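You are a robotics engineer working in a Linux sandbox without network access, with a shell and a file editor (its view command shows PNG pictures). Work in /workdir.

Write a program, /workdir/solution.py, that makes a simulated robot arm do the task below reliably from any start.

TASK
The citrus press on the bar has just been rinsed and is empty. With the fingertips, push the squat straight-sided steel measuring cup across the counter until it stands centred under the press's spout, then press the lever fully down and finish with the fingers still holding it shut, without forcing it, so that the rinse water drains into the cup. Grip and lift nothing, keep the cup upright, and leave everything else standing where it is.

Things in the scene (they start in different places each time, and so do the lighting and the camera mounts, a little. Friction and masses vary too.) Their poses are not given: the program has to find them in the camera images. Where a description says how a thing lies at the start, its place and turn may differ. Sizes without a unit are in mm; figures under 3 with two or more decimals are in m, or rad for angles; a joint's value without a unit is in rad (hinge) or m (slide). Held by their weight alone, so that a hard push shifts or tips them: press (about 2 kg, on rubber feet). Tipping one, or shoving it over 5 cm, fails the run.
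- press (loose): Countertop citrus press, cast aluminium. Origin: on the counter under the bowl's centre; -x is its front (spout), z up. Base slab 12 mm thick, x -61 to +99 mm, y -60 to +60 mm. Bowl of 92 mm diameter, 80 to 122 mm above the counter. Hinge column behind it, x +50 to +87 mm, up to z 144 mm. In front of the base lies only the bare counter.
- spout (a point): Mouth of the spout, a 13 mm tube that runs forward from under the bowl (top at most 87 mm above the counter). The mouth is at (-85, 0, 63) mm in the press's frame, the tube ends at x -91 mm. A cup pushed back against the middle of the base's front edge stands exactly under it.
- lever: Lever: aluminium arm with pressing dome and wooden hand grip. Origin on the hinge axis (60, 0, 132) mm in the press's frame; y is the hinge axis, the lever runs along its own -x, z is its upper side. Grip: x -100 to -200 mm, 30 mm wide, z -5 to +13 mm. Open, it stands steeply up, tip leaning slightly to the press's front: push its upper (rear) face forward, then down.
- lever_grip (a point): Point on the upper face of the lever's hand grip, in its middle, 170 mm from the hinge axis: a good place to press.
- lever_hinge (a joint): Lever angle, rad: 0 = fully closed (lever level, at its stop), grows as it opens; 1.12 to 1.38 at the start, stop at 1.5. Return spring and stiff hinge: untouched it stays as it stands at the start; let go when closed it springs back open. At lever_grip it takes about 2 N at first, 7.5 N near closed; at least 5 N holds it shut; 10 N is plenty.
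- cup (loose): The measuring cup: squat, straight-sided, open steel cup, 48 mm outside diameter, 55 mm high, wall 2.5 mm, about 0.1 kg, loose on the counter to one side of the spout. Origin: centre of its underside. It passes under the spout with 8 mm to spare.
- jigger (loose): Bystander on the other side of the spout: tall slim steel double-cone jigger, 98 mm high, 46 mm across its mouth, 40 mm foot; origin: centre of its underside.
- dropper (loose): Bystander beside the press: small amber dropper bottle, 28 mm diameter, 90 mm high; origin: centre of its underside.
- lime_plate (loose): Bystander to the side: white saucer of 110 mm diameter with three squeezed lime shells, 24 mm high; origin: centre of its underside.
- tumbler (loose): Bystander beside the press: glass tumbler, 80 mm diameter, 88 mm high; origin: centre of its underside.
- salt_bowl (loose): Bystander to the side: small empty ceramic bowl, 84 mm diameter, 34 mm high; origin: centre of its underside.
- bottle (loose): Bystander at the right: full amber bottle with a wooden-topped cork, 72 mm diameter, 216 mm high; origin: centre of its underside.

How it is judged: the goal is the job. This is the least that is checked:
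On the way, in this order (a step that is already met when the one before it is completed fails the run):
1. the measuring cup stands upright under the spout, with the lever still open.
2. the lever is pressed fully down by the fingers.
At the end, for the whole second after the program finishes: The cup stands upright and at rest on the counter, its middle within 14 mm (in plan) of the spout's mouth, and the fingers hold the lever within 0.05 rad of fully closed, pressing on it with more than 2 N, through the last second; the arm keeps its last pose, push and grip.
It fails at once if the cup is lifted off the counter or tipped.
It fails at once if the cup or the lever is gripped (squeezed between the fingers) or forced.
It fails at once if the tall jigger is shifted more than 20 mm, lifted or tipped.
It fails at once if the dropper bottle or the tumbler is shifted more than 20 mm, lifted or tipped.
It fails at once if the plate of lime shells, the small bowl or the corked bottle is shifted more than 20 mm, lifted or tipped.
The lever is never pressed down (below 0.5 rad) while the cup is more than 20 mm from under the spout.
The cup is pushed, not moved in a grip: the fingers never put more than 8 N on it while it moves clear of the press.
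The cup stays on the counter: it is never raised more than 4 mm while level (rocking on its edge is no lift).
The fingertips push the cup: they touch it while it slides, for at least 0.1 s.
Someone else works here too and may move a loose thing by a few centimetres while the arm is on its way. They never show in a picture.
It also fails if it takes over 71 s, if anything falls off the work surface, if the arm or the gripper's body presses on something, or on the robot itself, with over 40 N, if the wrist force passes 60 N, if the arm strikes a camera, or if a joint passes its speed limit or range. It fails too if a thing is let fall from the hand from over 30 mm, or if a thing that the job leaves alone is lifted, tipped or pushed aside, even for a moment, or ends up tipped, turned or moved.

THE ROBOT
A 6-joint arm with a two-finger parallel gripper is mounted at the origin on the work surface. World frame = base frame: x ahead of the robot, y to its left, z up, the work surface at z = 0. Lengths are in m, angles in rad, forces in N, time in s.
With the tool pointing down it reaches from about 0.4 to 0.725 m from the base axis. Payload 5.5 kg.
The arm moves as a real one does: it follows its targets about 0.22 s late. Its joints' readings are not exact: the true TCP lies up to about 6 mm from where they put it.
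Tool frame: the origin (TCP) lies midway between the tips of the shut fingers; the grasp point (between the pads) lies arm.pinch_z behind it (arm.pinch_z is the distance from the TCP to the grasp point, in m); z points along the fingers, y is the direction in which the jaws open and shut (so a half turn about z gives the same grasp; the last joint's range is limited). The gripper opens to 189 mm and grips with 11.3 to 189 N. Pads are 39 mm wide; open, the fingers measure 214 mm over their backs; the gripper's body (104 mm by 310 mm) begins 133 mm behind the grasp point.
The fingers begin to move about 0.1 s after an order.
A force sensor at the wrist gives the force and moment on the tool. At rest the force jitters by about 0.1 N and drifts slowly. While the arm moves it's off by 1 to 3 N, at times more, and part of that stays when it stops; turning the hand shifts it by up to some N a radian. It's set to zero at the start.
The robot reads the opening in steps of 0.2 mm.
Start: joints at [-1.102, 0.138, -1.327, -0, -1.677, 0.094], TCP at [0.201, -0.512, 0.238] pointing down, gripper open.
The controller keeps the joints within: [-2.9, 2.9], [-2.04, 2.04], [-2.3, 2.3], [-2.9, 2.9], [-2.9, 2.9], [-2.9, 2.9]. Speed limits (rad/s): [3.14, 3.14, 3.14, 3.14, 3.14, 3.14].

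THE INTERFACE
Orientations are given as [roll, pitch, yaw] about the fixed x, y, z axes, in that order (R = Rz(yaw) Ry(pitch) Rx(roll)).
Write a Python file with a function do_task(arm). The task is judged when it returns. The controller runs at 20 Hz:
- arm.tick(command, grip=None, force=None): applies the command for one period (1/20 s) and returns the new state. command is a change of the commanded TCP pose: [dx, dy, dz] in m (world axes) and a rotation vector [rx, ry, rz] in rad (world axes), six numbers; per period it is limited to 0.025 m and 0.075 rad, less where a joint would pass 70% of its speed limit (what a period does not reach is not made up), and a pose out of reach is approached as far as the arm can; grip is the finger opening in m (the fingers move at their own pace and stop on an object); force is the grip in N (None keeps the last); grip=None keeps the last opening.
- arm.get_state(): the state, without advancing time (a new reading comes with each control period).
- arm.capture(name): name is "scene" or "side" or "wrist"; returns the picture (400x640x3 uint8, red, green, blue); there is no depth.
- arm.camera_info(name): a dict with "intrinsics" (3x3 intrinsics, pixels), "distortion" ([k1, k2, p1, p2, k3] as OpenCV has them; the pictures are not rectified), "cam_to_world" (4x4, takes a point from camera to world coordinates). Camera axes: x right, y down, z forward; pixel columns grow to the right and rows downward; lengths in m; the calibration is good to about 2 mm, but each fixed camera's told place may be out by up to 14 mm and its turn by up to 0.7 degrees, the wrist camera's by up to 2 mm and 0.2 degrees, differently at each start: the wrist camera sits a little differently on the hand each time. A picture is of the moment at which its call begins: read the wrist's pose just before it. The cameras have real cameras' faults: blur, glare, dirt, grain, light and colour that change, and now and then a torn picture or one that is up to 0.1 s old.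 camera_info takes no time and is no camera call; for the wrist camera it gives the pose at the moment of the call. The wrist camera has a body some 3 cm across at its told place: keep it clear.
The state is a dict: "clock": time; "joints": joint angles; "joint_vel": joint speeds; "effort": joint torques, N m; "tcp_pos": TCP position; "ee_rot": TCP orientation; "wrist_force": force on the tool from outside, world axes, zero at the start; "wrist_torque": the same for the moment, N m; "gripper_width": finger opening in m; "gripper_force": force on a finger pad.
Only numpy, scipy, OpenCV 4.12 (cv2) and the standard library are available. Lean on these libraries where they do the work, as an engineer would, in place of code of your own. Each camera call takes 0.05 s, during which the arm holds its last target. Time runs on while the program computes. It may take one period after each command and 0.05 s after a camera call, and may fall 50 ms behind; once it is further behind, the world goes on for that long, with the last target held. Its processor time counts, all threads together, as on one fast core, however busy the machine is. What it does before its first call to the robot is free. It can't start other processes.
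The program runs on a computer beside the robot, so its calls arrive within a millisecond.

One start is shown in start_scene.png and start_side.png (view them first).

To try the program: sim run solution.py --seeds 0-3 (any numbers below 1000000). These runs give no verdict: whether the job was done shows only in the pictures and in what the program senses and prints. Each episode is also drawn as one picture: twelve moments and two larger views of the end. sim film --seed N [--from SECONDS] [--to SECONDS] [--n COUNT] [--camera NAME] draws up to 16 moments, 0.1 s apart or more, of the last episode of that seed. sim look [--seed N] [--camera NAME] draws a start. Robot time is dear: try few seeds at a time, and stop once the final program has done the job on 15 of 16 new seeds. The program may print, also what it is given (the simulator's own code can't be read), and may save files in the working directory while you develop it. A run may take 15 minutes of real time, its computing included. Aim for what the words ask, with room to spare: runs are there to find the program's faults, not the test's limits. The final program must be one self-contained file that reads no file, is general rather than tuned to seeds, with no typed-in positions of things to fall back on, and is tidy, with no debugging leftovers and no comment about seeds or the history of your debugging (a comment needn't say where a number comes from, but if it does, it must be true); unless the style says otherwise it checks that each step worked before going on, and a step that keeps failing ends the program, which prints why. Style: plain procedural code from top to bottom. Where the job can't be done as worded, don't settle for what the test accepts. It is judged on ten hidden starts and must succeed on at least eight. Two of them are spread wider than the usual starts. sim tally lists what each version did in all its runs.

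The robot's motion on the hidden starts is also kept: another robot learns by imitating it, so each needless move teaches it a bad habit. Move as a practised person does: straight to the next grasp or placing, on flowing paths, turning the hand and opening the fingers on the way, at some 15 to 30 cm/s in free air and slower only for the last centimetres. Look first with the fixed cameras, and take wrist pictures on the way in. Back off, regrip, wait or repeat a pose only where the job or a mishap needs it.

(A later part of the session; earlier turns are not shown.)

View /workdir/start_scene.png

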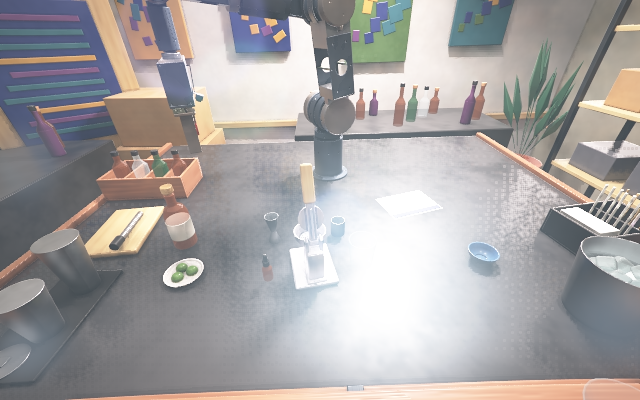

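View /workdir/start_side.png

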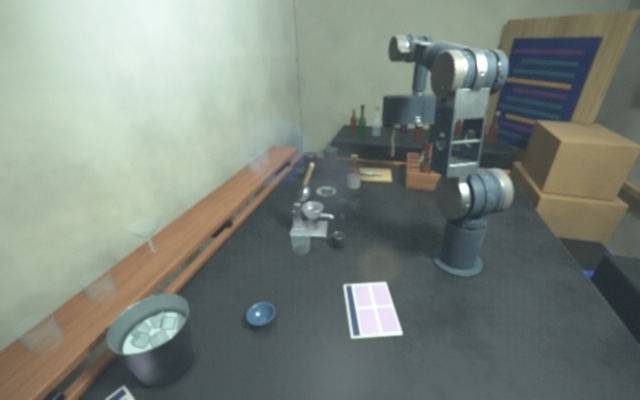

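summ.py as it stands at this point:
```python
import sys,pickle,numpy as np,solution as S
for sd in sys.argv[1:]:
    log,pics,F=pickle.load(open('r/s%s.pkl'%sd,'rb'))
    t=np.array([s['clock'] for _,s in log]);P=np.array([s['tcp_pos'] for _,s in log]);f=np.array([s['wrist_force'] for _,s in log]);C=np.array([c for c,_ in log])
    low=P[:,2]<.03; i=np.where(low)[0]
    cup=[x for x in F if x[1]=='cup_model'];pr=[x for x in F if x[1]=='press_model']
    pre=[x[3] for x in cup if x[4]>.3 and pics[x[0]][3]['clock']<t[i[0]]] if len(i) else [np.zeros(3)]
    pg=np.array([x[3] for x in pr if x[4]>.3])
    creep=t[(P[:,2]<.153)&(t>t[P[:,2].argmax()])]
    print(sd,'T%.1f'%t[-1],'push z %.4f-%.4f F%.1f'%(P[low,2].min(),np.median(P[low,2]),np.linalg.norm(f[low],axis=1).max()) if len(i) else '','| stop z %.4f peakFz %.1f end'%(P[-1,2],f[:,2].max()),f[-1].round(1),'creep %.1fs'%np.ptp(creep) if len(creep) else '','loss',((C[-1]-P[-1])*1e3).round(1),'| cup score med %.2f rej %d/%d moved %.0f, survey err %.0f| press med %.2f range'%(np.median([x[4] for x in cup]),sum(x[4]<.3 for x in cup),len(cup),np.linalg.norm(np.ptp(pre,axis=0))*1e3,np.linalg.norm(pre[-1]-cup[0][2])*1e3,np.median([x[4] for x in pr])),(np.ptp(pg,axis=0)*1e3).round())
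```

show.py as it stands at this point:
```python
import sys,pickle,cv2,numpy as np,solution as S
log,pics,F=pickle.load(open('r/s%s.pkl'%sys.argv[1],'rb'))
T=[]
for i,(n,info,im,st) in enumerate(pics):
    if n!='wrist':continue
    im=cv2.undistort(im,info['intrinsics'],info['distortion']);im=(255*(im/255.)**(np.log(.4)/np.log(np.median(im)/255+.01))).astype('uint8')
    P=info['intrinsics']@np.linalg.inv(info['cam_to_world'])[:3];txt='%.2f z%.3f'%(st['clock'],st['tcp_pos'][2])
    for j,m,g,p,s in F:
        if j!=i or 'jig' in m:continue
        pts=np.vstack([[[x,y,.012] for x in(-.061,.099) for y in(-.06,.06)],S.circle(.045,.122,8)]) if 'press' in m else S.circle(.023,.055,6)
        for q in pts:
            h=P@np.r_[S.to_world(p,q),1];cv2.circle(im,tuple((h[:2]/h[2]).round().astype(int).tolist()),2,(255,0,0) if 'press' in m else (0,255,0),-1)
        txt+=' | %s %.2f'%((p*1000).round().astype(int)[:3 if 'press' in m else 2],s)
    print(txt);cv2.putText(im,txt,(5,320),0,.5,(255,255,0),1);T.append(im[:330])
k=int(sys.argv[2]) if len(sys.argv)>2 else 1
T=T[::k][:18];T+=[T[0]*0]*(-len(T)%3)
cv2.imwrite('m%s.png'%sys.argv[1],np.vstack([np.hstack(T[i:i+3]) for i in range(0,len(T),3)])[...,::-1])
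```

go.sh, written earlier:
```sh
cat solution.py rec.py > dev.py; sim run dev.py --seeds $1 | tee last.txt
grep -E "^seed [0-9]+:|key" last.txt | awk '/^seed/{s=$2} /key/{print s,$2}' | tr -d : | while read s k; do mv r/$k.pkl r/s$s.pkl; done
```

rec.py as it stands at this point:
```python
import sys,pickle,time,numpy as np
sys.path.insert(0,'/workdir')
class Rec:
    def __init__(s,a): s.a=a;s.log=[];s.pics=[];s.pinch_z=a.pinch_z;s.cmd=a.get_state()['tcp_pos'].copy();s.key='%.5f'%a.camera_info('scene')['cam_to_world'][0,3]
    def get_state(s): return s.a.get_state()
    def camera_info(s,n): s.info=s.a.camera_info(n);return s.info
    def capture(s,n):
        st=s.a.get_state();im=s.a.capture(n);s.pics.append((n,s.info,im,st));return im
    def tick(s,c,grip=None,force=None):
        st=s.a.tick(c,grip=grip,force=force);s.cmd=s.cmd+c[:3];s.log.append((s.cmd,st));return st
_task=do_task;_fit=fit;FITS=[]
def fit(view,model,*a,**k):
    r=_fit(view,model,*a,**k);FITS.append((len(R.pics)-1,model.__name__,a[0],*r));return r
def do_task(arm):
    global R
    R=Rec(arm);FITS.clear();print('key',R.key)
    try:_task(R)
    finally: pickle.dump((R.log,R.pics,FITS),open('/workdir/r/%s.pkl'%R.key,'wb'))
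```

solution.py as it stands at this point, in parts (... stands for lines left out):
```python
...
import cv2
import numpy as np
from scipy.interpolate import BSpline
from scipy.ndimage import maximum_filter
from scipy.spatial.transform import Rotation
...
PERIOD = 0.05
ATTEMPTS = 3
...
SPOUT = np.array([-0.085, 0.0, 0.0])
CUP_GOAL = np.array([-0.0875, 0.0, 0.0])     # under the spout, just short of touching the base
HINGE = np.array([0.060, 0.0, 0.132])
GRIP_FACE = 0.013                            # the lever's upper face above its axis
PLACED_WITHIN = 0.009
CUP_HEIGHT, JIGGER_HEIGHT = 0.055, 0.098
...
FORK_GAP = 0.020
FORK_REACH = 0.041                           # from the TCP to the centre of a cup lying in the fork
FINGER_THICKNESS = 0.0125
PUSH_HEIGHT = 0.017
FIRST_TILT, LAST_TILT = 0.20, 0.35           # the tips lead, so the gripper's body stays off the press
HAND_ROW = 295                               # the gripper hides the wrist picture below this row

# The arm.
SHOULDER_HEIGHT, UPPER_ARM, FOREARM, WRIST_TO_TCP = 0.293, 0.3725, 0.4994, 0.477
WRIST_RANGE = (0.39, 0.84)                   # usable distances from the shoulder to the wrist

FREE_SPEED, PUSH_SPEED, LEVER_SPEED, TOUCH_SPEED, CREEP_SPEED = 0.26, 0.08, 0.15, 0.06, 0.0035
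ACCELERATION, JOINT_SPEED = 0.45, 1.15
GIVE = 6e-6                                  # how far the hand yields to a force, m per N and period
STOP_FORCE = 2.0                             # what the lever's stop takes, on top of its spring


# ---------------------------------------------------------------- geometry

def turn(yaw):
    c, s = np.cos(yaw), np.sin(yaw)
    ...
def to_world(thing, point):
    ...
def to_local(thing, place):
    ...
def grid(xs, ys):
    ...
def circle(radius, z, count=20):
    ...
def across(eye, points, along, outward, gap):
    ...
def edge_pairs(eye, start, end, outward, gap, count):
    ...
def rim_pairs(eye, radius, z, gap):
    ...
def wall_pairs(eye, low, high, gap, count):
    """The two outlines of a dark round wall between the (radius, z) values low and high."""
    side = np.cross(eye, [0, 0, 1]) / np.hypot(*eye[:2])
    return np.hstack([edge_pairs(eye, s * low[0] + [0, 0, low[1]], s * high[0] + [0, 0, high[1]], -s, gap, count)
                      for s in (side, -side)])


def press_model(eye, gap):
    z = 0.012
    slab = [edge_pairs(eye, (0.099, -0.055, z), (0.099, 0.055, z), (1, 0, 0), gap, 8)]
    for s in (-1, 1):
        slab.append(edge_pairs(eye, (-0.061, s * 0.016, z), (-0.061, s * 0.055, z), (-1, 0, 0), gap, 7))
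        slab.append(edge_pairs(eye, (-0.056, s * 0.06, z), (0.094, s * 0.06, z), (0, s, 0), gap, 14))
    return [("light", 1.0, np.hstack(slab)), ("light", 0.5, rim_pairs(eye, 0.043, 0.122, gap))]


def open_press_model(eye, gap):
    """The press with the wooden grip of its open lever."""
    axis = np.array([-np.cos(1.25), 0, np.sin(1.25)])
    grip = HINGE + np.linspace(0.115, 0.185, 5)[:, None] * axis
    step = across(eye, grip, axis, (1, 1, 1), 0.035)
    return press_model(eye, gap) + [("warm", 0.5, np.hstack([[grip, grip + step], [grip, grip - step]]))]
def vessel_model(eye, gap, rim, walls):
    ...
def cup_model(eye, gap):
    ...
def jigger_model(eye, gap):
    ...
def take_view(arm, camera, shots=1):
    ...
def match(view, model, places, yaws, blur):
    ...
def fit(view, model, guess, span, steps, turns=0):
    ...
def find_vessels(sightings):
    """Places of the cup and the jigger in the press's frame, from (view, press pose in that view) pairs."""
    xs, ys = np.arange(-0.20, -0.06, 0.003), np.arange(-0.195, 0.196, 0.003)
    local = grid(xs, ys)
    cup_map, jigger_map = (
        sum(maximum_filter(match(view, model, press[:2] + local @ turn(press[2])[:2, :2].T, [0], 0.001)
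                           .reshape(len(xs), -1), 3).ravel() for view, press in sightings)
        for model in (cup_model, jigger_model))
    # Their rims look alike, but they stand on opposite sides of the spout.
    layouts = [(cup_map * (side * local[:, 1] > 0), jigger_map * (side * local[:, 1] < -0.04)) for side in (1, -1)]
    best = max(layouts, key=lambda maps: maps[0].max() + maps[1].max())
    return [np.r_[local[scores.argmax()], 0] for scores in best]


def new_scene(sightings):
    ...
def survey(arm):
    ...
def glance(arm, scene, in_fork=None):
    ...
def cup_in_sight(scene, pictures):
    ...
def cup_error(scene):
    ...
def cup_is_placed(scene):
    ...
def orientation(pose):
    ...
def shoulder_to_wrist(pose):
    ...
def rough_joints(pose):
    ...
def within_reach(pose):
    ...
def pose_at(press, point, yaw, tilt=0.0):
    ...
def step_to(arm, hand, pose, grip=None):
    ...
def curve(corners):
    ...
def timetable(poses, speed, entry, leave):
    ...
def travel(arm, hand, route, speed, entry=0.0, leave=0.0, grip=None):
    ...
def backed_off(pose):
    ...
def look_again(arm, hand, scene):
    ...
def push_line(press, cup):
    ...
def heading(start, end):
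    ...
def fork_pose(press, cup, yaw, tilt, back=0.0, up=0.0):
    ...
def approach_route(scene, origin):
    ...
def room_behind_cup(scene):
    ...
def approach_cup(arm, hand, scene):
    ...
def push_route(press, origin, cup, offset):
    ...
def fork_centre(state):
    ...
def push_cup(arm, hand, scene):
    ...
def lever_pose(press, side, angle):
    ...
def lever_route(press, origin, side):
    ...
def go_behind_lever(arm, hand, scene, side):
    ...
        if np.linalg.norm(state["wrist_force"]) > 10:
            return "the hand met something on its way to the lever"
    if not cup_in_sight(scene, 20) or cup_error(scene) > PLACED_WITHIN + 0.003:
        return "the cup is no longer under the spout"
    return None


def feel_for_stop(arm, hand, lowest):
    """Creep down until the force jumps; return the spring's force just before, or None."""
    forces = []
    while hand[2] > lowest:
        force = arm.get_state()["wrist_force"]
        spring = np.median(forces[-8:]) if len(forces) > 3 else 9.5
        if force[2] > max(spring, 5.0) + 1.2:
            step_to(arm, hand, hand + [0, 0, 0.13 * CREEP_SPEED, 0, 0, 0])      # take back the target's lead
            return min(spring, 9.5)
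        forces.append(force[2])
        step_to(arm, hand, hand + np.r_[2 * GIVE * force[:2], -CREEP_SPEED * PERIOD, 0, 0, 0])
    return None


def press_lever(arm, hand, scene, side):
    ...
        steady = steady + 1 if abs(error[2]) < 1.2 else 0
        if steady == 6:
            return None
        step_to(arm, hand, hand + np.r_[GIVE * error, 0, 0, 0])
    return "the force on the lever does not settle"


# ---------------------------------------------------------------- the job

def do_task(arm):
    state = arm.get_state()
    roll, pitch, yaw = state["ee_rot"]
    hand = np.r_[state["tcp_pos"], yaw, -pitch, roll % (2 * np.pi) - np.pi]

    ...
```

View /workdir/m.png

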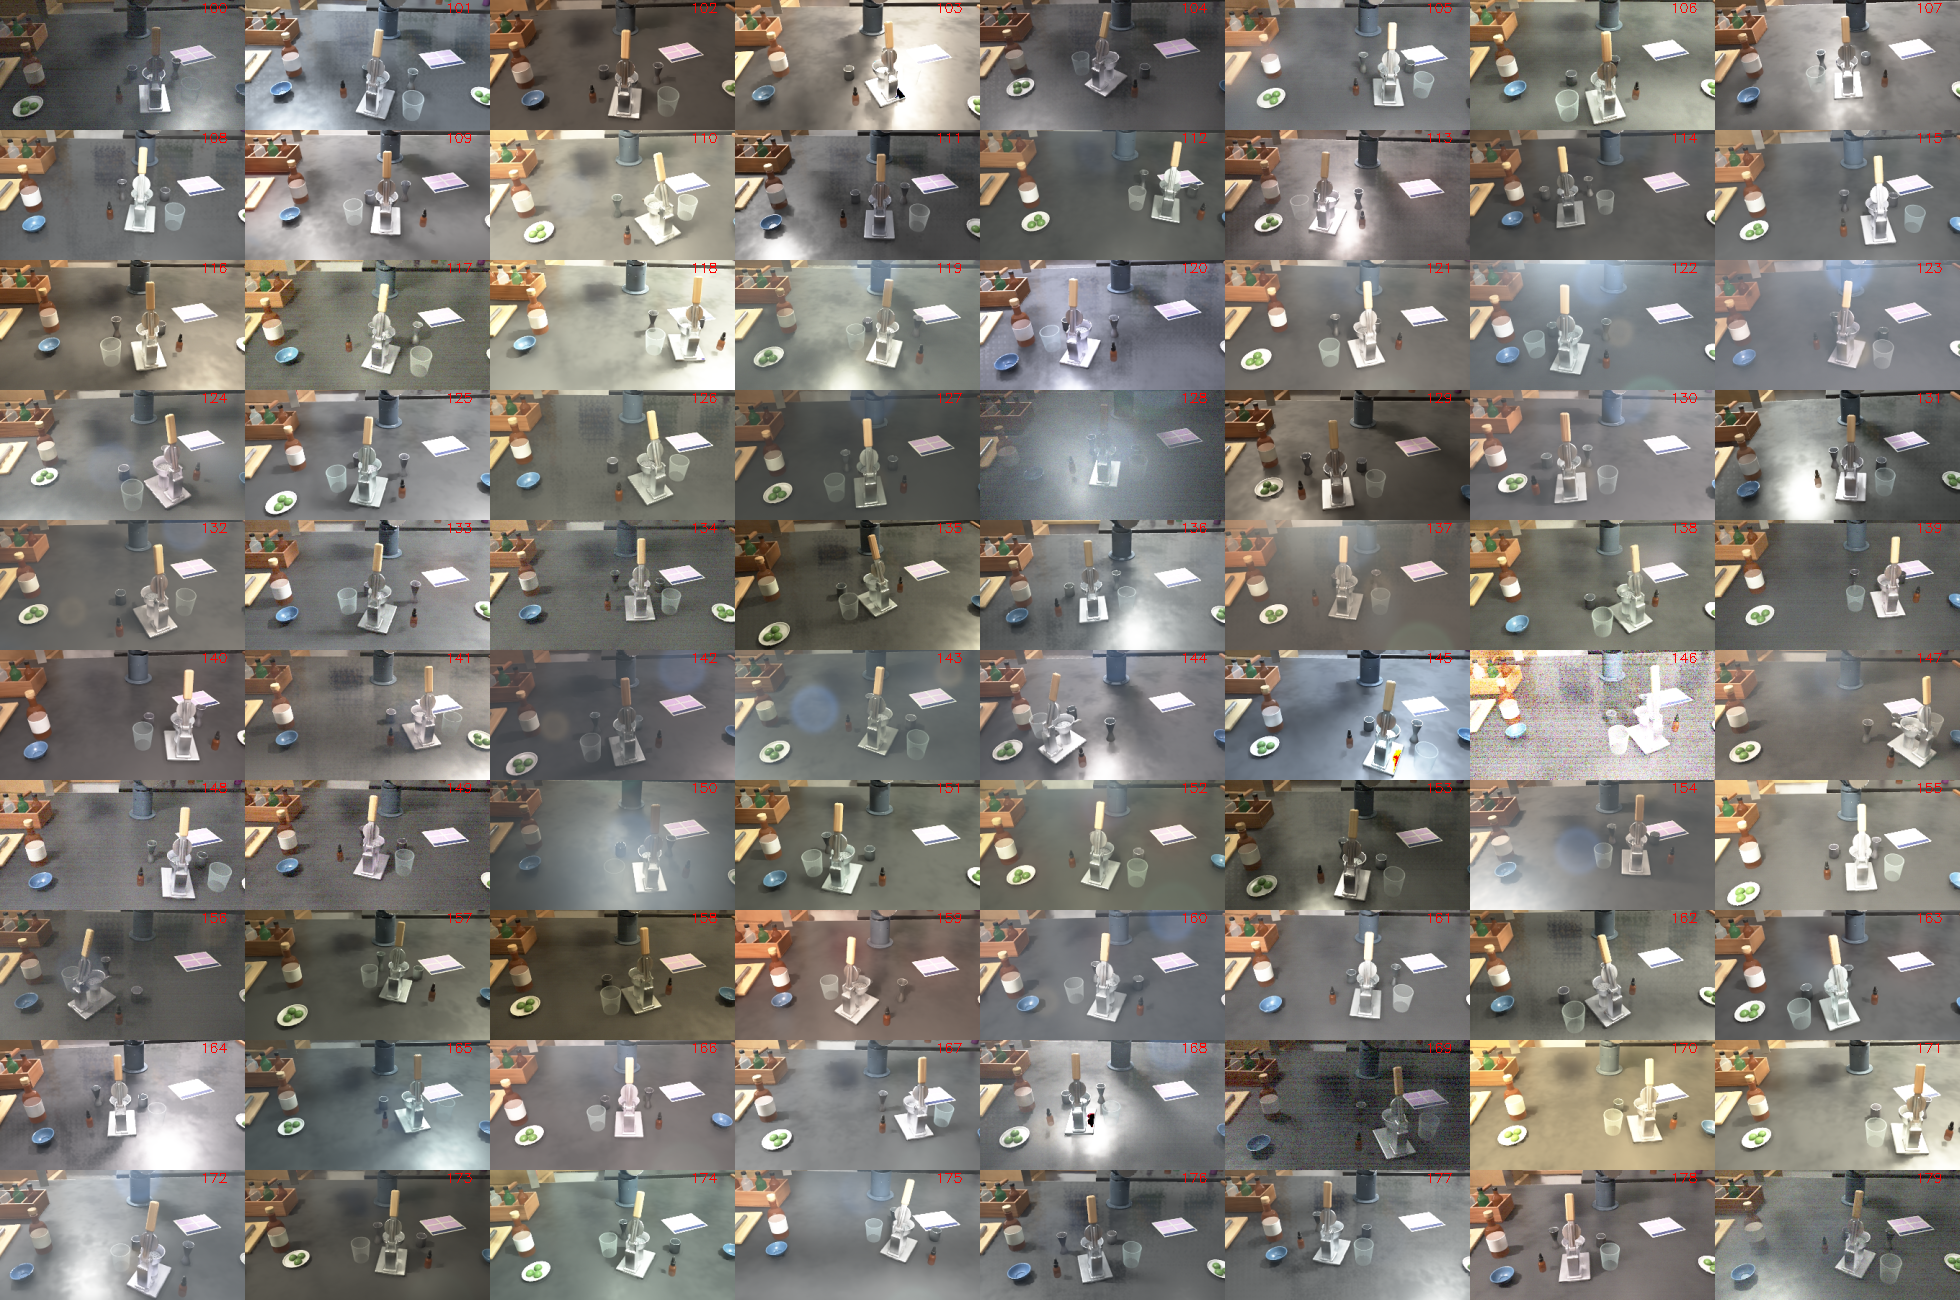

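```bash
cd /workdir; python3 - <<'E'
s=open('solution.py').read()
a=s.index("def feel_for_stop");b=s.index("# ---------------------------------------------------------------- the job")
s=s[:a]+'''def feel_for_stop(arm, hand):
    """Creep down until the force jumps; return the spring's force just before, or None."""
    forces = []
    while hand[2] > HINGE[2] + GRIP_FACE - 0.016:
        force = arm.get_state()["wrist_force"]
        spring = np.clip(np.median(forces[-8:]), *SPRING_RANGE) if len(forces) > 5 else SPRING_RANGE[1]
        if force[2] > spring + 1.2:
            step_to(arm, hand, hand + [0, 0, 0.17 * CREEP_SPEED, 0, 0, 0])      # take back the target's lead
            return spring
        forces.append(force[2])
        step_to(arm, hand, hand + np.r_[2 * GIVE * force[:2], -CREEP_SPEED * PERIOD, 0, 0, 0])
    return None


def hold_with(arm, hand, wanted):
    """Yield until the fingers press straight down with the wanted force; True once that is steady."""
    steady = 0
    for _ in range(40):
        error = arm.get_state()["wrist_force"] - [0, 0, wanted]
        steady = steady + 1 if abs(error[2]) < 1.0 else 0
        if steady == 6:
            return True
        step_to(arm, hand, hand + np.r_[GIVE * error, 0, 0, 0])
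    return False


def press_lever(arm, hand, scene, side):
    """Take the lever down its arc and hold it lightly on its stop. Returns what went wrong, or None."""
    arc = [hand.copy()] + [lever_pose(scene["press"], side, angle) for angle in np.linspace(1.4, 0, 14)]
    arc[-1][2] -= SLACK
    for state in travel(arm, hand, lambda: arc, LEVER_SPEED, entry=TOUCH_SPEED, leave=CREEP_SPEED):
        if np.linalg.norm(state["wrist_force"]) > 19:
            return "the lever does not go down freely"
    if state["wrist_force"][2] < 2.5:
        return "the fingers missed the lever"
    for _ in range(ATTEMPTS):
        spring = feel_for_stop(arm, hand)
        if spring is None:
            return "the lever's stop was not felt"
        if hold_with(arm, hand, spring + STOP_FORCE):
            return None
    return "the force on the lever does not settle"


'''+s[b:]
s=s.replace("0.06, 0.0035","0.06, 0.003")
s=s.replace("STOP_FORCE = 2.0","SPRING_RANGE = (5.0, 10.0)                   # what the lever's spring may read near shut\nSTOP_FORCE = 2.0")
s=s.replace("to the wrist\n","to the wrist\nSLACK = 0.002                                # the arm stays this far above its target when it presses down\n")
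open('solution.py','w').write(s)
r=open('rec.py').read()
r=r.replace("try:_task(R)","""try:
        _task(R)
        for n in('wrist','scene','side'): R.camera_info(n);R.capture(n)""")
open('rec.py','w').write(r)
E
cat > chk.py <<'E'
import sys,pickle,cv2,numpy as np,solution as S
exec(open('t3.py').read().split('D=[]')[0])
def bottle_model(eye,gap):
    p=np.linspace((0,0,.125),(0,0,.21),6); n=S.across(eye,p,(0,0,1),(1,1,1),.045)
    return [("warm",1,np.hstack([[p,p+n],[p,p-n]])),("light",1,S.wall_pairs(eye,(.036,.04),(.036,.085),gap,5)[::-1])]
src=open('clear.py').read();exec(src[:src.index('worst={}')])
T=[]
for sd in sys.argv[1:]:
    log,pics,F=pickle.load(open('r/s%s.pkl'%sd,'rb'))
    G=S.grid(np.arange(.4,.62,.005),np.arange(-.56,-.3,.005))
    b=[G[S.match(S.take_view(A(*pics[i][1:3]),'scene'),bottle_model,G,[0],.004)[0].argmax()] for i in(0,3)]
    cl=[]
    for c in b:
        B=np.vstack([cyl(c,.036,0,.14),cyl(c,.02,.14,.216)])
        cl.append(min(min(dist(np.r_[s['tcp_pos'],s['ee_rot'][2],-s['ee_rot'][1],s['ee_rot'][0]%(2*np.pi)-np.pi],B,.02).values()) for _,s in log))
    pr=[x[3] for x in F if x[1]=='press_model' and x[4]>.3]
    p,sc=S.fit(S.take_view(A(*pics[-3][1:3]),'wrist'),S.press_model,pr[-1],.02,(.002,.0007),2)
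    print(sd,'press',pr[-1].round(2),'bottle',np.round(b,2).tolist(),'clear',np.round(cl,3),'press end shift',((p-np.median(pr[-3:],0))*1e3).round(),round(sc,2))
    g=lambda im:(255*(im/255.)**(np.log(.4)/np.log(np.median(im)/255+.01))).astype('uint8')
    d=cv2.absdiff(*[cv2.GaussianBlur(g(i),(0,0),1) for i in(pics[0][2],pics[-2][2])])
    T.append(np.hstack([g(pics[-2][2])[130:330,130:530],cv2.convertScaleAbs(d,alpha=3)[130:330,130:530],cv2.resize(g(pics[-3][2])[:,100:560],(200,200))]));cv2.putText(T[-1],sd,(5,18),0,.6,(255,0,0),2)
T+=[T[0]*0]*(len(T)%2)
cv2.imwrite('m.png',np.vstack([np.hstack(T[i:i+2]) for i in range(0,len(T),2)])[...,::-1])
E
H="114 120 128 144 146 147 168"; bash go.sh $(echo $H|tr ' ' ,) | grep -vE "key|printed|drawn"; python3 summ.py $H; python3 chk.py $H
```

View /workdir/m.png

```text
seed 114: stopped at 3.95 s: the force at the wrist passed 60 N (3.95 s, 0.38 s of it while the program computed)
  peaks (forces smoothed over 0.04 s; joint_speed as a share of its limit): {'wrist_N': 65.6, 'joint_speed': 0.37}
seed 120: stopped at 3.89 s: the arm or the gripper's body pressed on something with over 40 N (gripper body/arm wrist3 on bottle_c3) (3.89 s, 0.37 s of it while the program computed)
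  peaks (forces smoothed over 0.04 s; joint_speed as a share of its limit): {'wrist_N': 44.88, 'joint_speed': 0.36}
seed 128: ran (26.03 s, 0.38 s of it while the program computed)
  peaks (forces smoothed over 0.04 s; joint_speed as a share of its limit): {'wrist_N': 13.0, 'joint_speed': 0.38}
    Attempt 1: the wrist camera does not show the cup where it was expected.
    Attempt 2: the cup did not end under the spout.
    Done: the cup is 4 mm from the spout's mouth and the lever is held shut with 9.4 N.
seed 144: ran (14.49 s, 0.39 s of it while the program computed)
  peaks (forces smoothed over 0.04 s; joint_speed as a share of its limit): {'wrist_N': 12.08, 'joint_speed': 0.38}
    Done: the cup is 5 mm from the spout's mouth and the lever is held shut with 9.3 N.
seed 146: ran (14.8 s, 0.4 s of it while the program computed)
  peaks (forces smoothed over 0.04 s; joint_speed as a share of its limit): {'wrist_N': 13.47, 'joint_speed': 0.33}
    Done: the cup is 4 mm from the spout's mouth and the lever is held shut with 9.9 N.
seed 147: ran (15.09 s, 0.39 s of it while the program computed)
  peaks (forces smoothed over 0.04 s; joint_speed as a share of its limit): {'wrist_N': 11.86, 'joint_speed': 0.41}
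    Done: the cup is 4 mm from the spout's mouth and the lever is held shut with 9.2 N.
seed 168: stopped at 3.93 s: the arm or the gripper's body pressed on something with over 40 N (gripper body/arm wrist3 on bottle_c3) (3.93 s, 0.33 s of it while the program computed)
  peaks (forces smoothed over 0.04 s; joint_speed as a share of its limit): {'wrist_N': 38.44, 'joint_speed': 0.36}
7 run
114 T3.9  | stop z 0.0904 peakFz 1.9 end [-3.3  2.   1.3] creep 0.2s loss [  1.4   5.8 -45.2] | cup score med 0.76 rej 0/13 moved 0, survey err 531| press med 0.22 range [0. 0. 0.]
120 T3.9  | stop z 0.0597 peakFz 5.9 end [-4.3  1.3  3.6] creep 0.4s loss [  2.3   7.9 -34.6] | cup score med 0.55 rej 0/9 moved 0, survey err 526| press med 0.22 range [ 2.  1. 20.]
128 T24.6 push z 0.0152-0.0167 F3.0 | stop z 0.1418 peakFz 12.7 end [-1.8 -0.1  9.4] creep 2.2s loss [-0.5 -0.  -1.7] | cup score med 0.59 rej 8/56 moved 3, survey err 264| press med 0.48 range [29.  7. 41.]
144 T13.0 push z 0.0142-0.0174 F2.9 | stop z 0.1412 peakFz 12.4 end [-1.6  0.3  9.3] creep 2.2s loss [-0.7  2.4 -2.9] | cup score med 0.57 rej 0/30 moved 22, survey err 12| press med 0.40 range [ 6.  3. 24.]
146 T13.3 push z 0.0159-0.0174 F3.4 | stop z 0.1415 peakFz 13.5 end [-1.8 -0.4  9.9] creep 1.9s loss [ 0.5 -1.8 -2.4] | cup score med 0.68 rej 0/26 moved 4, survey err 16| press med 0.38 range [ 7.  5. 32.]
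147 T13.6 push z 0.0167-0.0175 F2.0 | stop z 0.1413 peakFz 12.1 end [-1.5 -0.6  9.2] creep 2.1s loss [-0.8 -0.1 -2.7] | cup score med 0.63 rej 0/27 moved 3, survey err 2| press med 0.47 range [ 8.  6. 35.]
168 T3.9  | stop z 0.0624 peakFz 2.5 end [-1.7  1.3  0.4] creep 0.4s loss [  1.7   8.3 -35.7] | cup score med 0.63 rej 0/10 moved 0, survey err 494| press med 0.24 range [ 0.  3. 16.]
114 press [ 0.53 -0.2   0.16] bottle [[0.46, -0.46], [0.45, -0.48]] clear [-0.009 -0.011] press end shift [  0.  -3. -16.] 0.25
120 press [ 0.59 -0.19 -0.31] bottle [[0.54, -0.45], [0.54, -0.42]] clear [-0.01  -0.012] press end shift [ -1.  -0. -10.] 0.3
128 press [ 0.57 -0.1  -0.12] bottle [[0.51, -0.53], [0.52, -0.45]] clear [0.083 0.02 ] press end shift [ -3.   1. -30.] 0.46
144 press [ 0.61 -0.24 -0.72] bottle [[0.48, -0.43], [0.49, -0.46]] clear [0.009 0.037] press end shift [ -4.   4. -24.] 0.48
146 press [0.6  0.1  0.39] bottle [[0.49, -0.48], [0.46, -0.5]] clear [0.179 0.163] press end shift [-3. -1.  0.] 0.48
147 press [0.61 0.21 0.65] bottle [[0.49, -0.52], [0.55, -0.49]] clear [0.196 0.232] press end shift [-3. -3. -7.] 0.5
168 press [ 0.54 -0.19  0.01] bottle [[0.44, -0.46], [0.47, -0.46]] clear [-0.018 -0.018] press end shift [ 0. -2. -8.] 0.33
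```

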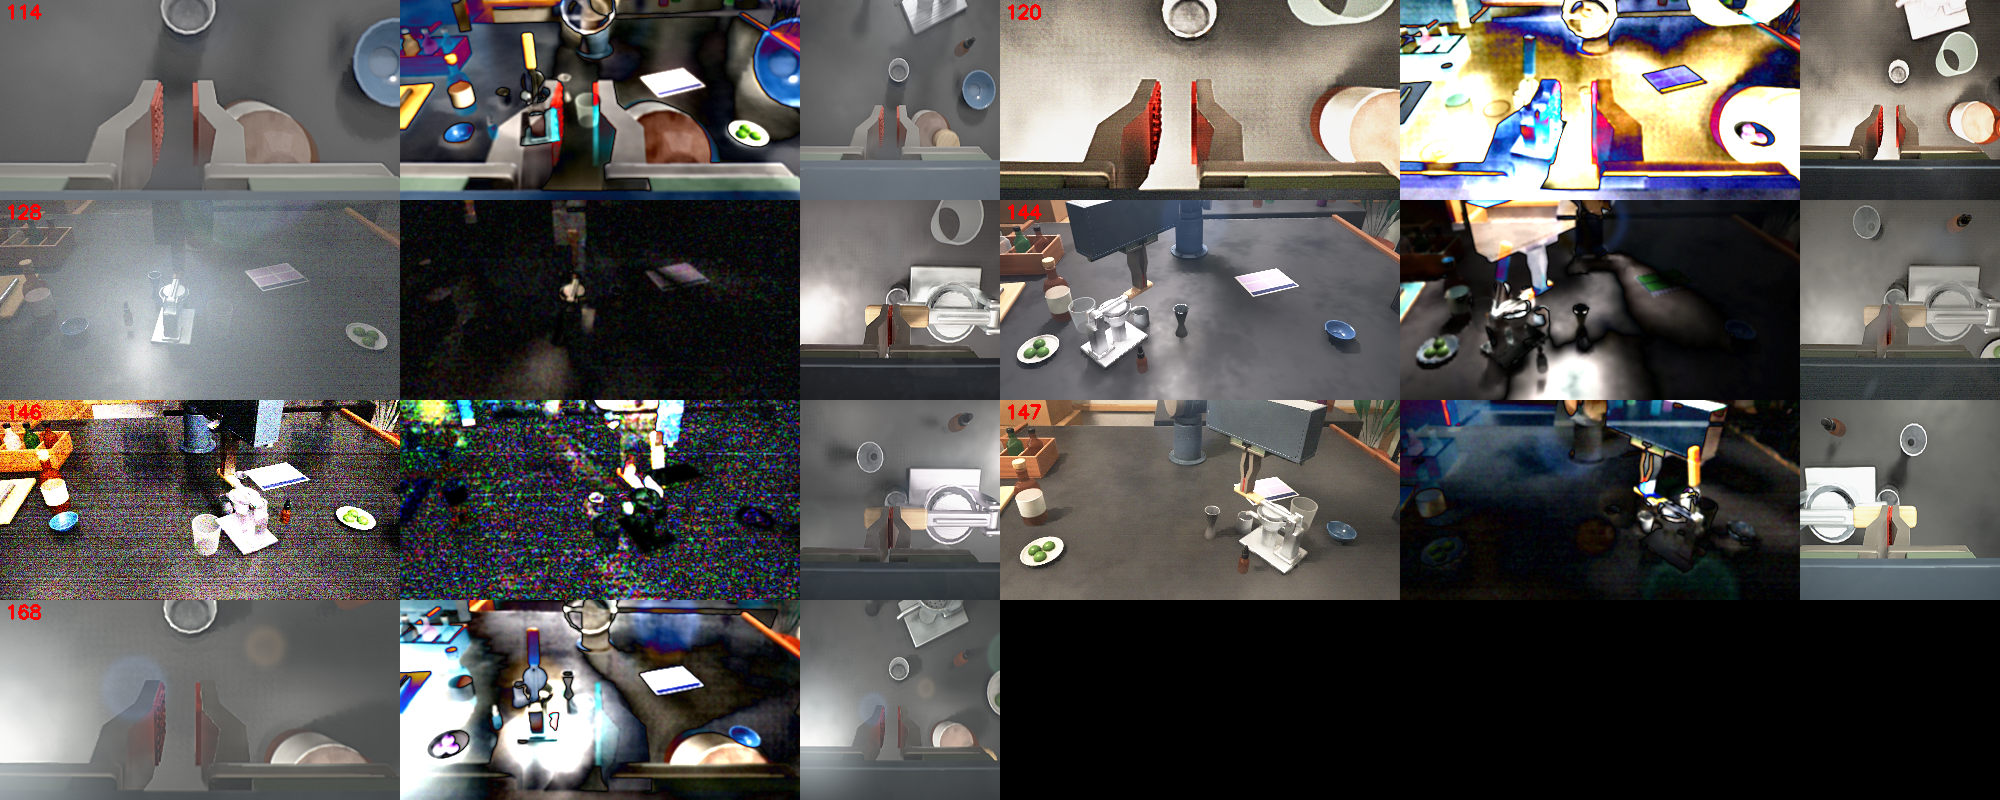

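```bash
cd /workdir; python3 show.py 128 3; cat > t8.py <<'E'
exec(open('t3.py').read().split('D=[]')[0])
import glob
def bottle_model(eye,gap):
    neck=np.linspace((0,0,.125),(0,0,.21),6); n=S.across(eye,neck,(0,0,1),(1,1,1),.04)
    return [("warm",1,np.hstack([[neck,neck+n],[neck,neck-n]])),("light",1,S.wall_pairs(eye,(.036,.04),(.036,.085),gap,5)[::-1])]
class B:
    def __init__(s,o): s.o=o;s.k=0
    def camera_info(s,n): return s.o[n][0]
    def capture(s,n): s.k+=1;return s.o[n][1][s.k%3]
def cases():
    for line in open('seeds.txt'):
        sd,k=line.split();yield sd,pickle.load(open('f/%s.pkl'%k,'rb'))
    for sd in (114,120,128,144,146,147,168):
        p=pickle.load(open('r/s%d.pkl'%sd,'rb'))[1];o={n:(p[i][1],[q[2] for q in p[i:i+3]]) for n,i in(('scene',0),('side',3))}
        pickle.dump(o,open('f/x%d.pkl'%sd,'wb'));open('seeds2.txt','a').write('%d x%d\n'%(sd,sd));yield sd,o
keep=[];_n=S.new_scene
S.new_scene=lambda s:(keep.append(s),_n(s))[1]
for sd,o in cases():
    sc=S.survey(B(o));sg=keep[-1]
    xs,ys=np.arange(-.3,.2,.006),np.arange(-.8,-.12,.006);G=S.grid(xs,ys)
    M=[S.match(v,bottle_model,p[:2]+G,[0],.004)[0] for v,p in sg]
    tot=sum(S.maximum_filter(m.reshape(len(xs),-1),3).ravel()+.3*m for m in M)/len(M)/1.3;b=G[tot.argmax()]
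    near=np.linalg.norm(G-b,axis=1)<.04
    print(sd,(b+sc['press'][:2]).round(3),'%.2f other %.2f'%(tot.max(),tot[np.linalg.norm(G-b,axis=1)>.08].max()),[((G[(m*near).argmax()]-b)*1e3).round().tolist() for m in M],'D %.3f'%np.linalg.norm(b+sc['press'][:2]-sc['cup'][:2]),S.to_local(sc['press'],sc['cup']).round(3))
E
python3 t8.py; cat seeds2.txt >> seeds.txt; rm seeds2.txt
```

View /workdir/m128.png

```text
2.38 z0.263 | [ 524 -105 -229] 0.05 | [ 463 -183] 0.11
2.58 z0.263 | [ 524 -107 -181] 0.05 | [ 461 -187] 0.10
2.78 z0.261 | [523 -83  74] 0.06 | [ 419 -191] 0.10
2.98 z0.255 | [ 562  -97 -133] 0.14 | [ 421 -189] 0.12
3.18 z0.239 | [561 -99 -95] 0.26 | [ 477 -170] 0.10
3.38 z0.214 | [ 563 -101 -126] 0.33 | [ 424 -189] 0.17
3.58 z0.170 | [ 562 -103 -126] 0.29 | [ 474 -174] 0.10
7.23 z0.251
7.28 z0.251
7.33 z0.251 | [ 562 -102 -126] 0.62
7.38 z0.251 | [ 563 -102 -126] 0.61 | [462  38] 0.72
7.43 z0.251 | [ 563 -102 -126] 0.61 | [462  38] 0.72
7.48 z0.250 | [ 563 -102 -126] 0.61 | [462  38] 0.72
7.58 z0.250 | [ 563 -102 -126] 0.61 | [462  38] 0.72
7.78 z0.251 | [ 563 -102 -134] 0.64 | [462  38] 0.75
7.98 z0.254 | [ 563 -102 -133] 0.63 | [462  38] 0.73
8.18 z0.257 | [ 562 -102 -133] 0.68 | [462  38] 0.73
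8.38 z0.256 | [ 562 -103 -149] 0.67 | [461  38] 0.74
8.58 z0.258 | [ 562 -102 -149] 0.64 | [461  38] 0.74
8.78 z0.261 | [ 562 -103 -140] 0.64 | [461  38] 0.74
8.98 z0.263 | [ 561 -103 -149] 0.62 | [461  38] 0.57
9.18 z0.263 | [ 561 -102 -149] 0.61 | [461  37] 0.60
9.38 z0.260 | [ 560 -101 -125] 0.64 | [461  37] 0.57
9.58 z0.245 | [ 558 -101 -157] 0.58 | [460  38] 0.69
9.78 z0.211 | [ 559  -99 -133] 0.53 | [460  38] 0.76
9.98 z0.168 | [ 559  -99 -133] 0.33 | [460  38] 0.75
10.18 z0.121 | [ 559 -101 -126] 0.28 | [460  38] 0.72
10.38 z0.080 | [ 559 -101 -133] 0.24 | [459  38] 0.71
10.58 z0.048 | [ 561 -101  -94] 0.18 | [459  37] 0.70
11.18 z0.015 | [ 559 -103 -133] 0.27 | [458  29] 0.68
11.38 z0.016 | [ 559 -103 -133] 0.28 | [460  15] 0.68
11.58 z0.016 | [ 559 -103 -133] 0.31 | [462  -1] 0.68
11.78 z0.017 | [ 560 -102 -133] 0.36 | [464 -17] 0.69
11.98 z0.017 | [ 560 -103 -125] 0.42 | [466 -32] 0.69
12.18 z0.017 | [ 559 -103 -125] 0.49 | [468 -48] 0.72
12.38 z0.017 | [ 560 -105 -140] 0.51 | [470 -64] 0.72
12.58 z0.017 | [ 561 -103 -156] 0.43 | [472 -79] 0.59
12.73 z0.017 | [ 560 -103 -132] 0.46 | [473 -87] 0.56
12.83 z0.017 | [ 536  -99 -132] 0.35 | [472 -88] 0.51
12.93 z0.017 | [ 536  -99 -132] 0.34 | [472 -89] 0.50
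13.03 z0.017 | [ 536  -99 -132] 0.34 | [472 -90] 0.49
13.13 z0.017 | [ 536  -99 -132] 0.34 | [472 -90] 0.49
13.23 z0.017 | [ 536  -99 -132] 0.34 | [473 -91] 0.49
13.33 z0.017 | [ 536  -99 -132] 0.34 | [473 -91] 0.49
13.43 z0.017 | [ 536  -99 -132] 0.34 | [472 -91] 0.49
17.18 z0.250
17.23 z0.250
17.28 z0.250 | [ 563 -102 -140] 0.54
17.33 z0.250 | [ 563 -102 -140] 0.54 | [475 -90] 0.48
17.38 z0.250 | [ 563 -102 -140] 0.54 | [475 -90] 0.47
17.43 z0.250 | [ 563 -102 -140] 0.53 | [475 -90] 0.48
17.68 z0.251 | [ 561 -101 -140] 0.53 | [475 -90] 0.48
17.93 z0.253 | [ 560 -106 -125] 0.52 | [474 -94] 0.47
18.18 z0.256 | [ 564 -101 -133] 0.52 | [476 -90] 0.51
18.43 z0.257 | [ 564 -101 -118] 0.47 | [476 -89] 0.61
18.68 z0.264 | [ 565 -101 -125] 0.45 | [477 -89] 0.63
18.93 z0.275 | [ 564 -101 -133] 0.48 | [477 -89] 0.65
19.18 z0.287 | [ 564 -101 -133] 0.50 | [477 -89] 0.70
19.43 z0.301 | [ 565  -99 -150] 0.40 | [477 -88] 0.53
19.68 z0.312 | [ 564 -100 -133] 0.57 | [477 -88] 0.16
19.93 z0.314 | [ 564 -100 -118] 0.45 | [478 -86] 0.32
20.18 z0.312 | [ 565  -99 -116] 0.50 | [477 -87] 0.53
24.58 z0.142
0 [ 0.51  -0.502] 0.60 other 0.33 [[6.0, 6.0], [-12.0, 24.0]] D 0.621 [-0.11   0.108  0.   ]
1 [ 0.509 -0.465] 0.60 other 0.37 [[18.0, 12.0], [-6.0, 18.0]] D 0.338 [-0.14  -0.099  0.   ]
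2 [ 0.525 -0.45 ] 0.61 other 0.29 [[24.0, 6.0], [-6.0, 6.0]] D 0.414 [-0.119 -0.105  0.   ]
3 [ 0.442 -0.464] 0.61 other 0.59 [[0.0, 0.0]] D 0.489 [-0.128  0.099  0.   ]
4 [ 0.507 -0.485] 0.63 other 0.36 [[6.0, 6.0], [-6.0, 18.0]] D 0.584 [-0.134  0.12   0.   ]
5 [ 0.456 -0.513] 0.46 other 0.40 [[6.0, -6.0], [-6.0, 36.0]] D 0.744 [-0.128  0.093  0.   ]
6 [ 0.501 -0.524] 0.58 other 0.38 [[24.0, 12.0], [0.0, 6.0]] D 0.438 [-0.14  -0.129  0.   ]
7 [ 0.484 -0.456] 0.66 other 0.32 [[0.0, 0.0], [-6.0, 18.0]] D 0.392 [-0.128 -0.12   0.   ]
8 [ 0.481 -0.534] 0.32 other 0.30 [[12.0, 6.0], [-6.0, 12.0]] D 0.775 [-0.128  0.099  0.   ]
9 [ 0.518 -0.478] 0.62 other 0.40 [[6.0, 0.0], [-6.0, 12.0]] D 0.293 [-0.125 -0.111  0.   ]
10 [ 0.502 -0.406] 0.69 other 0.47 [[12.0, 6.0], [-6.0, 6.0]] D 0.433 [-0.14   0.111  0.   ]
11 [ 0.452 -0.469] 0.53 other 0.34 [[6.0, 0.0], [-6.0, 12.0]] D 0.539 [-0.104  0.081  0.   ]
12 [ 0.542 -0.439] 0.47 other 0.38 [[6.0, 0.0], [-6.0, 12.0]] D 0.365 [-0.11  -0.129  0.   ]
13 [ 0.497 -0.487] 0.61 other 0.32 [[12.0, 0.0], [-6.0, 12.0]] D 0.711 [-0.11   0.105  0.   ]
14 [ 0.536 -0.465] 0.61 other 0.35 [[18.0, 12.0], [-6.0, 6.0]] D 0.227 [-0.122 -0.102  0.   ]
15 [ 0.521 -0.517] 0.47 other 0.31 [[24.0, 18.0], [12.0, -36.0]] D 0.747 [-0.134  0.117  0.   ]
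16 [ 0.526 -0.469] 0.35 other 0.33 [[-18.0, -12.0], [0.0, 18.0]] D 0.377 [-0.113 -0.123  0.   ]
17 [ 0.473 -0.504] 0.59 other 0.30 [[18.0, 12.0], [-6.0, 0.0]] D 0.330 [-0.143 -0.12   0.   ]
18 [ 0.501 -0.44 ] 0.51 other 0.30 [[6.0, 6.0], [-6.0, 6.0]] D 0.485 [-0.137 -0.108  0.   ]
19 [ 0.739 -0.663] 0.42 other 0.37 [[30.0, 24.0], [-12.0, 30.0]] D 0.671 [-0.107 -0.093  0.   ]
20 [ 0.455 -0.442] 0.52 other 0.31 [[-30.0, -18.0], [6.0, -6.0]] D 0.342 [-0.125 -0.108  0.   ]
21 [ 0.477 -0.476] 0.59 other 0.33 [[6.0, 0.0], [-12.0, 30.0]] D 0.707 [-0.107  0.093  0.   ]
22 [ 0.464 -0.457] 0.57 other 0.29 [[12.0, 6.0], [-6.0, 0.0]] D 0.352 [-0.122 -0.102  0.   ]
23 [ 0.491 -0.44 ] 0.65 other 0.38 [[12.0, 6.0], [-6.0, 6.0]] D 0.334 [-0.125 -0.114  0.   ]
114 [ 0.444 -0.47 ] 0.58 other 0.39 [[12.0, 6.0], [-12.0, 6.0]] D 0.132 [-0.137 -0.129  0.   ]
120 [ 0.538 -0.44 ] 0.63 other 0.37 [[6.0, 6.0], [-6.0, 12.0]] D 0.185 [-0.122 -0.123  0.   ]
128 [ 0.52  -0.452] 0.54 other 0.47 [[0.0, 0.0]] D 0.243 [-0.104 -0.168  0.   ]
144 [ 0.496 -0.443] 0.60 other 0.47 [[6.0, 6.0], [0.0, -18.0]] D 0.214 [-0.134 -0.123  0.   ]
146 [ 0.47  -0.483] 0.51 other 0.33 [[6.0, 0.0], [-6.0, 0.0]] D 0.457 [-0.14  -0.084  0.   ]
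147 [ 0.686 -0.515] 0.36 other 0.34 [[18.0, 18.0], [12.0, -30.0]] D 0.746 [-0.131  0.081  0.   ]
168 [ 0.46  -0.451] 0.54 other 0.34 [[-18.0, -12.0], [0.0, 0.0]] D 0.184 [-0.128 -0.093  0.   ]
```

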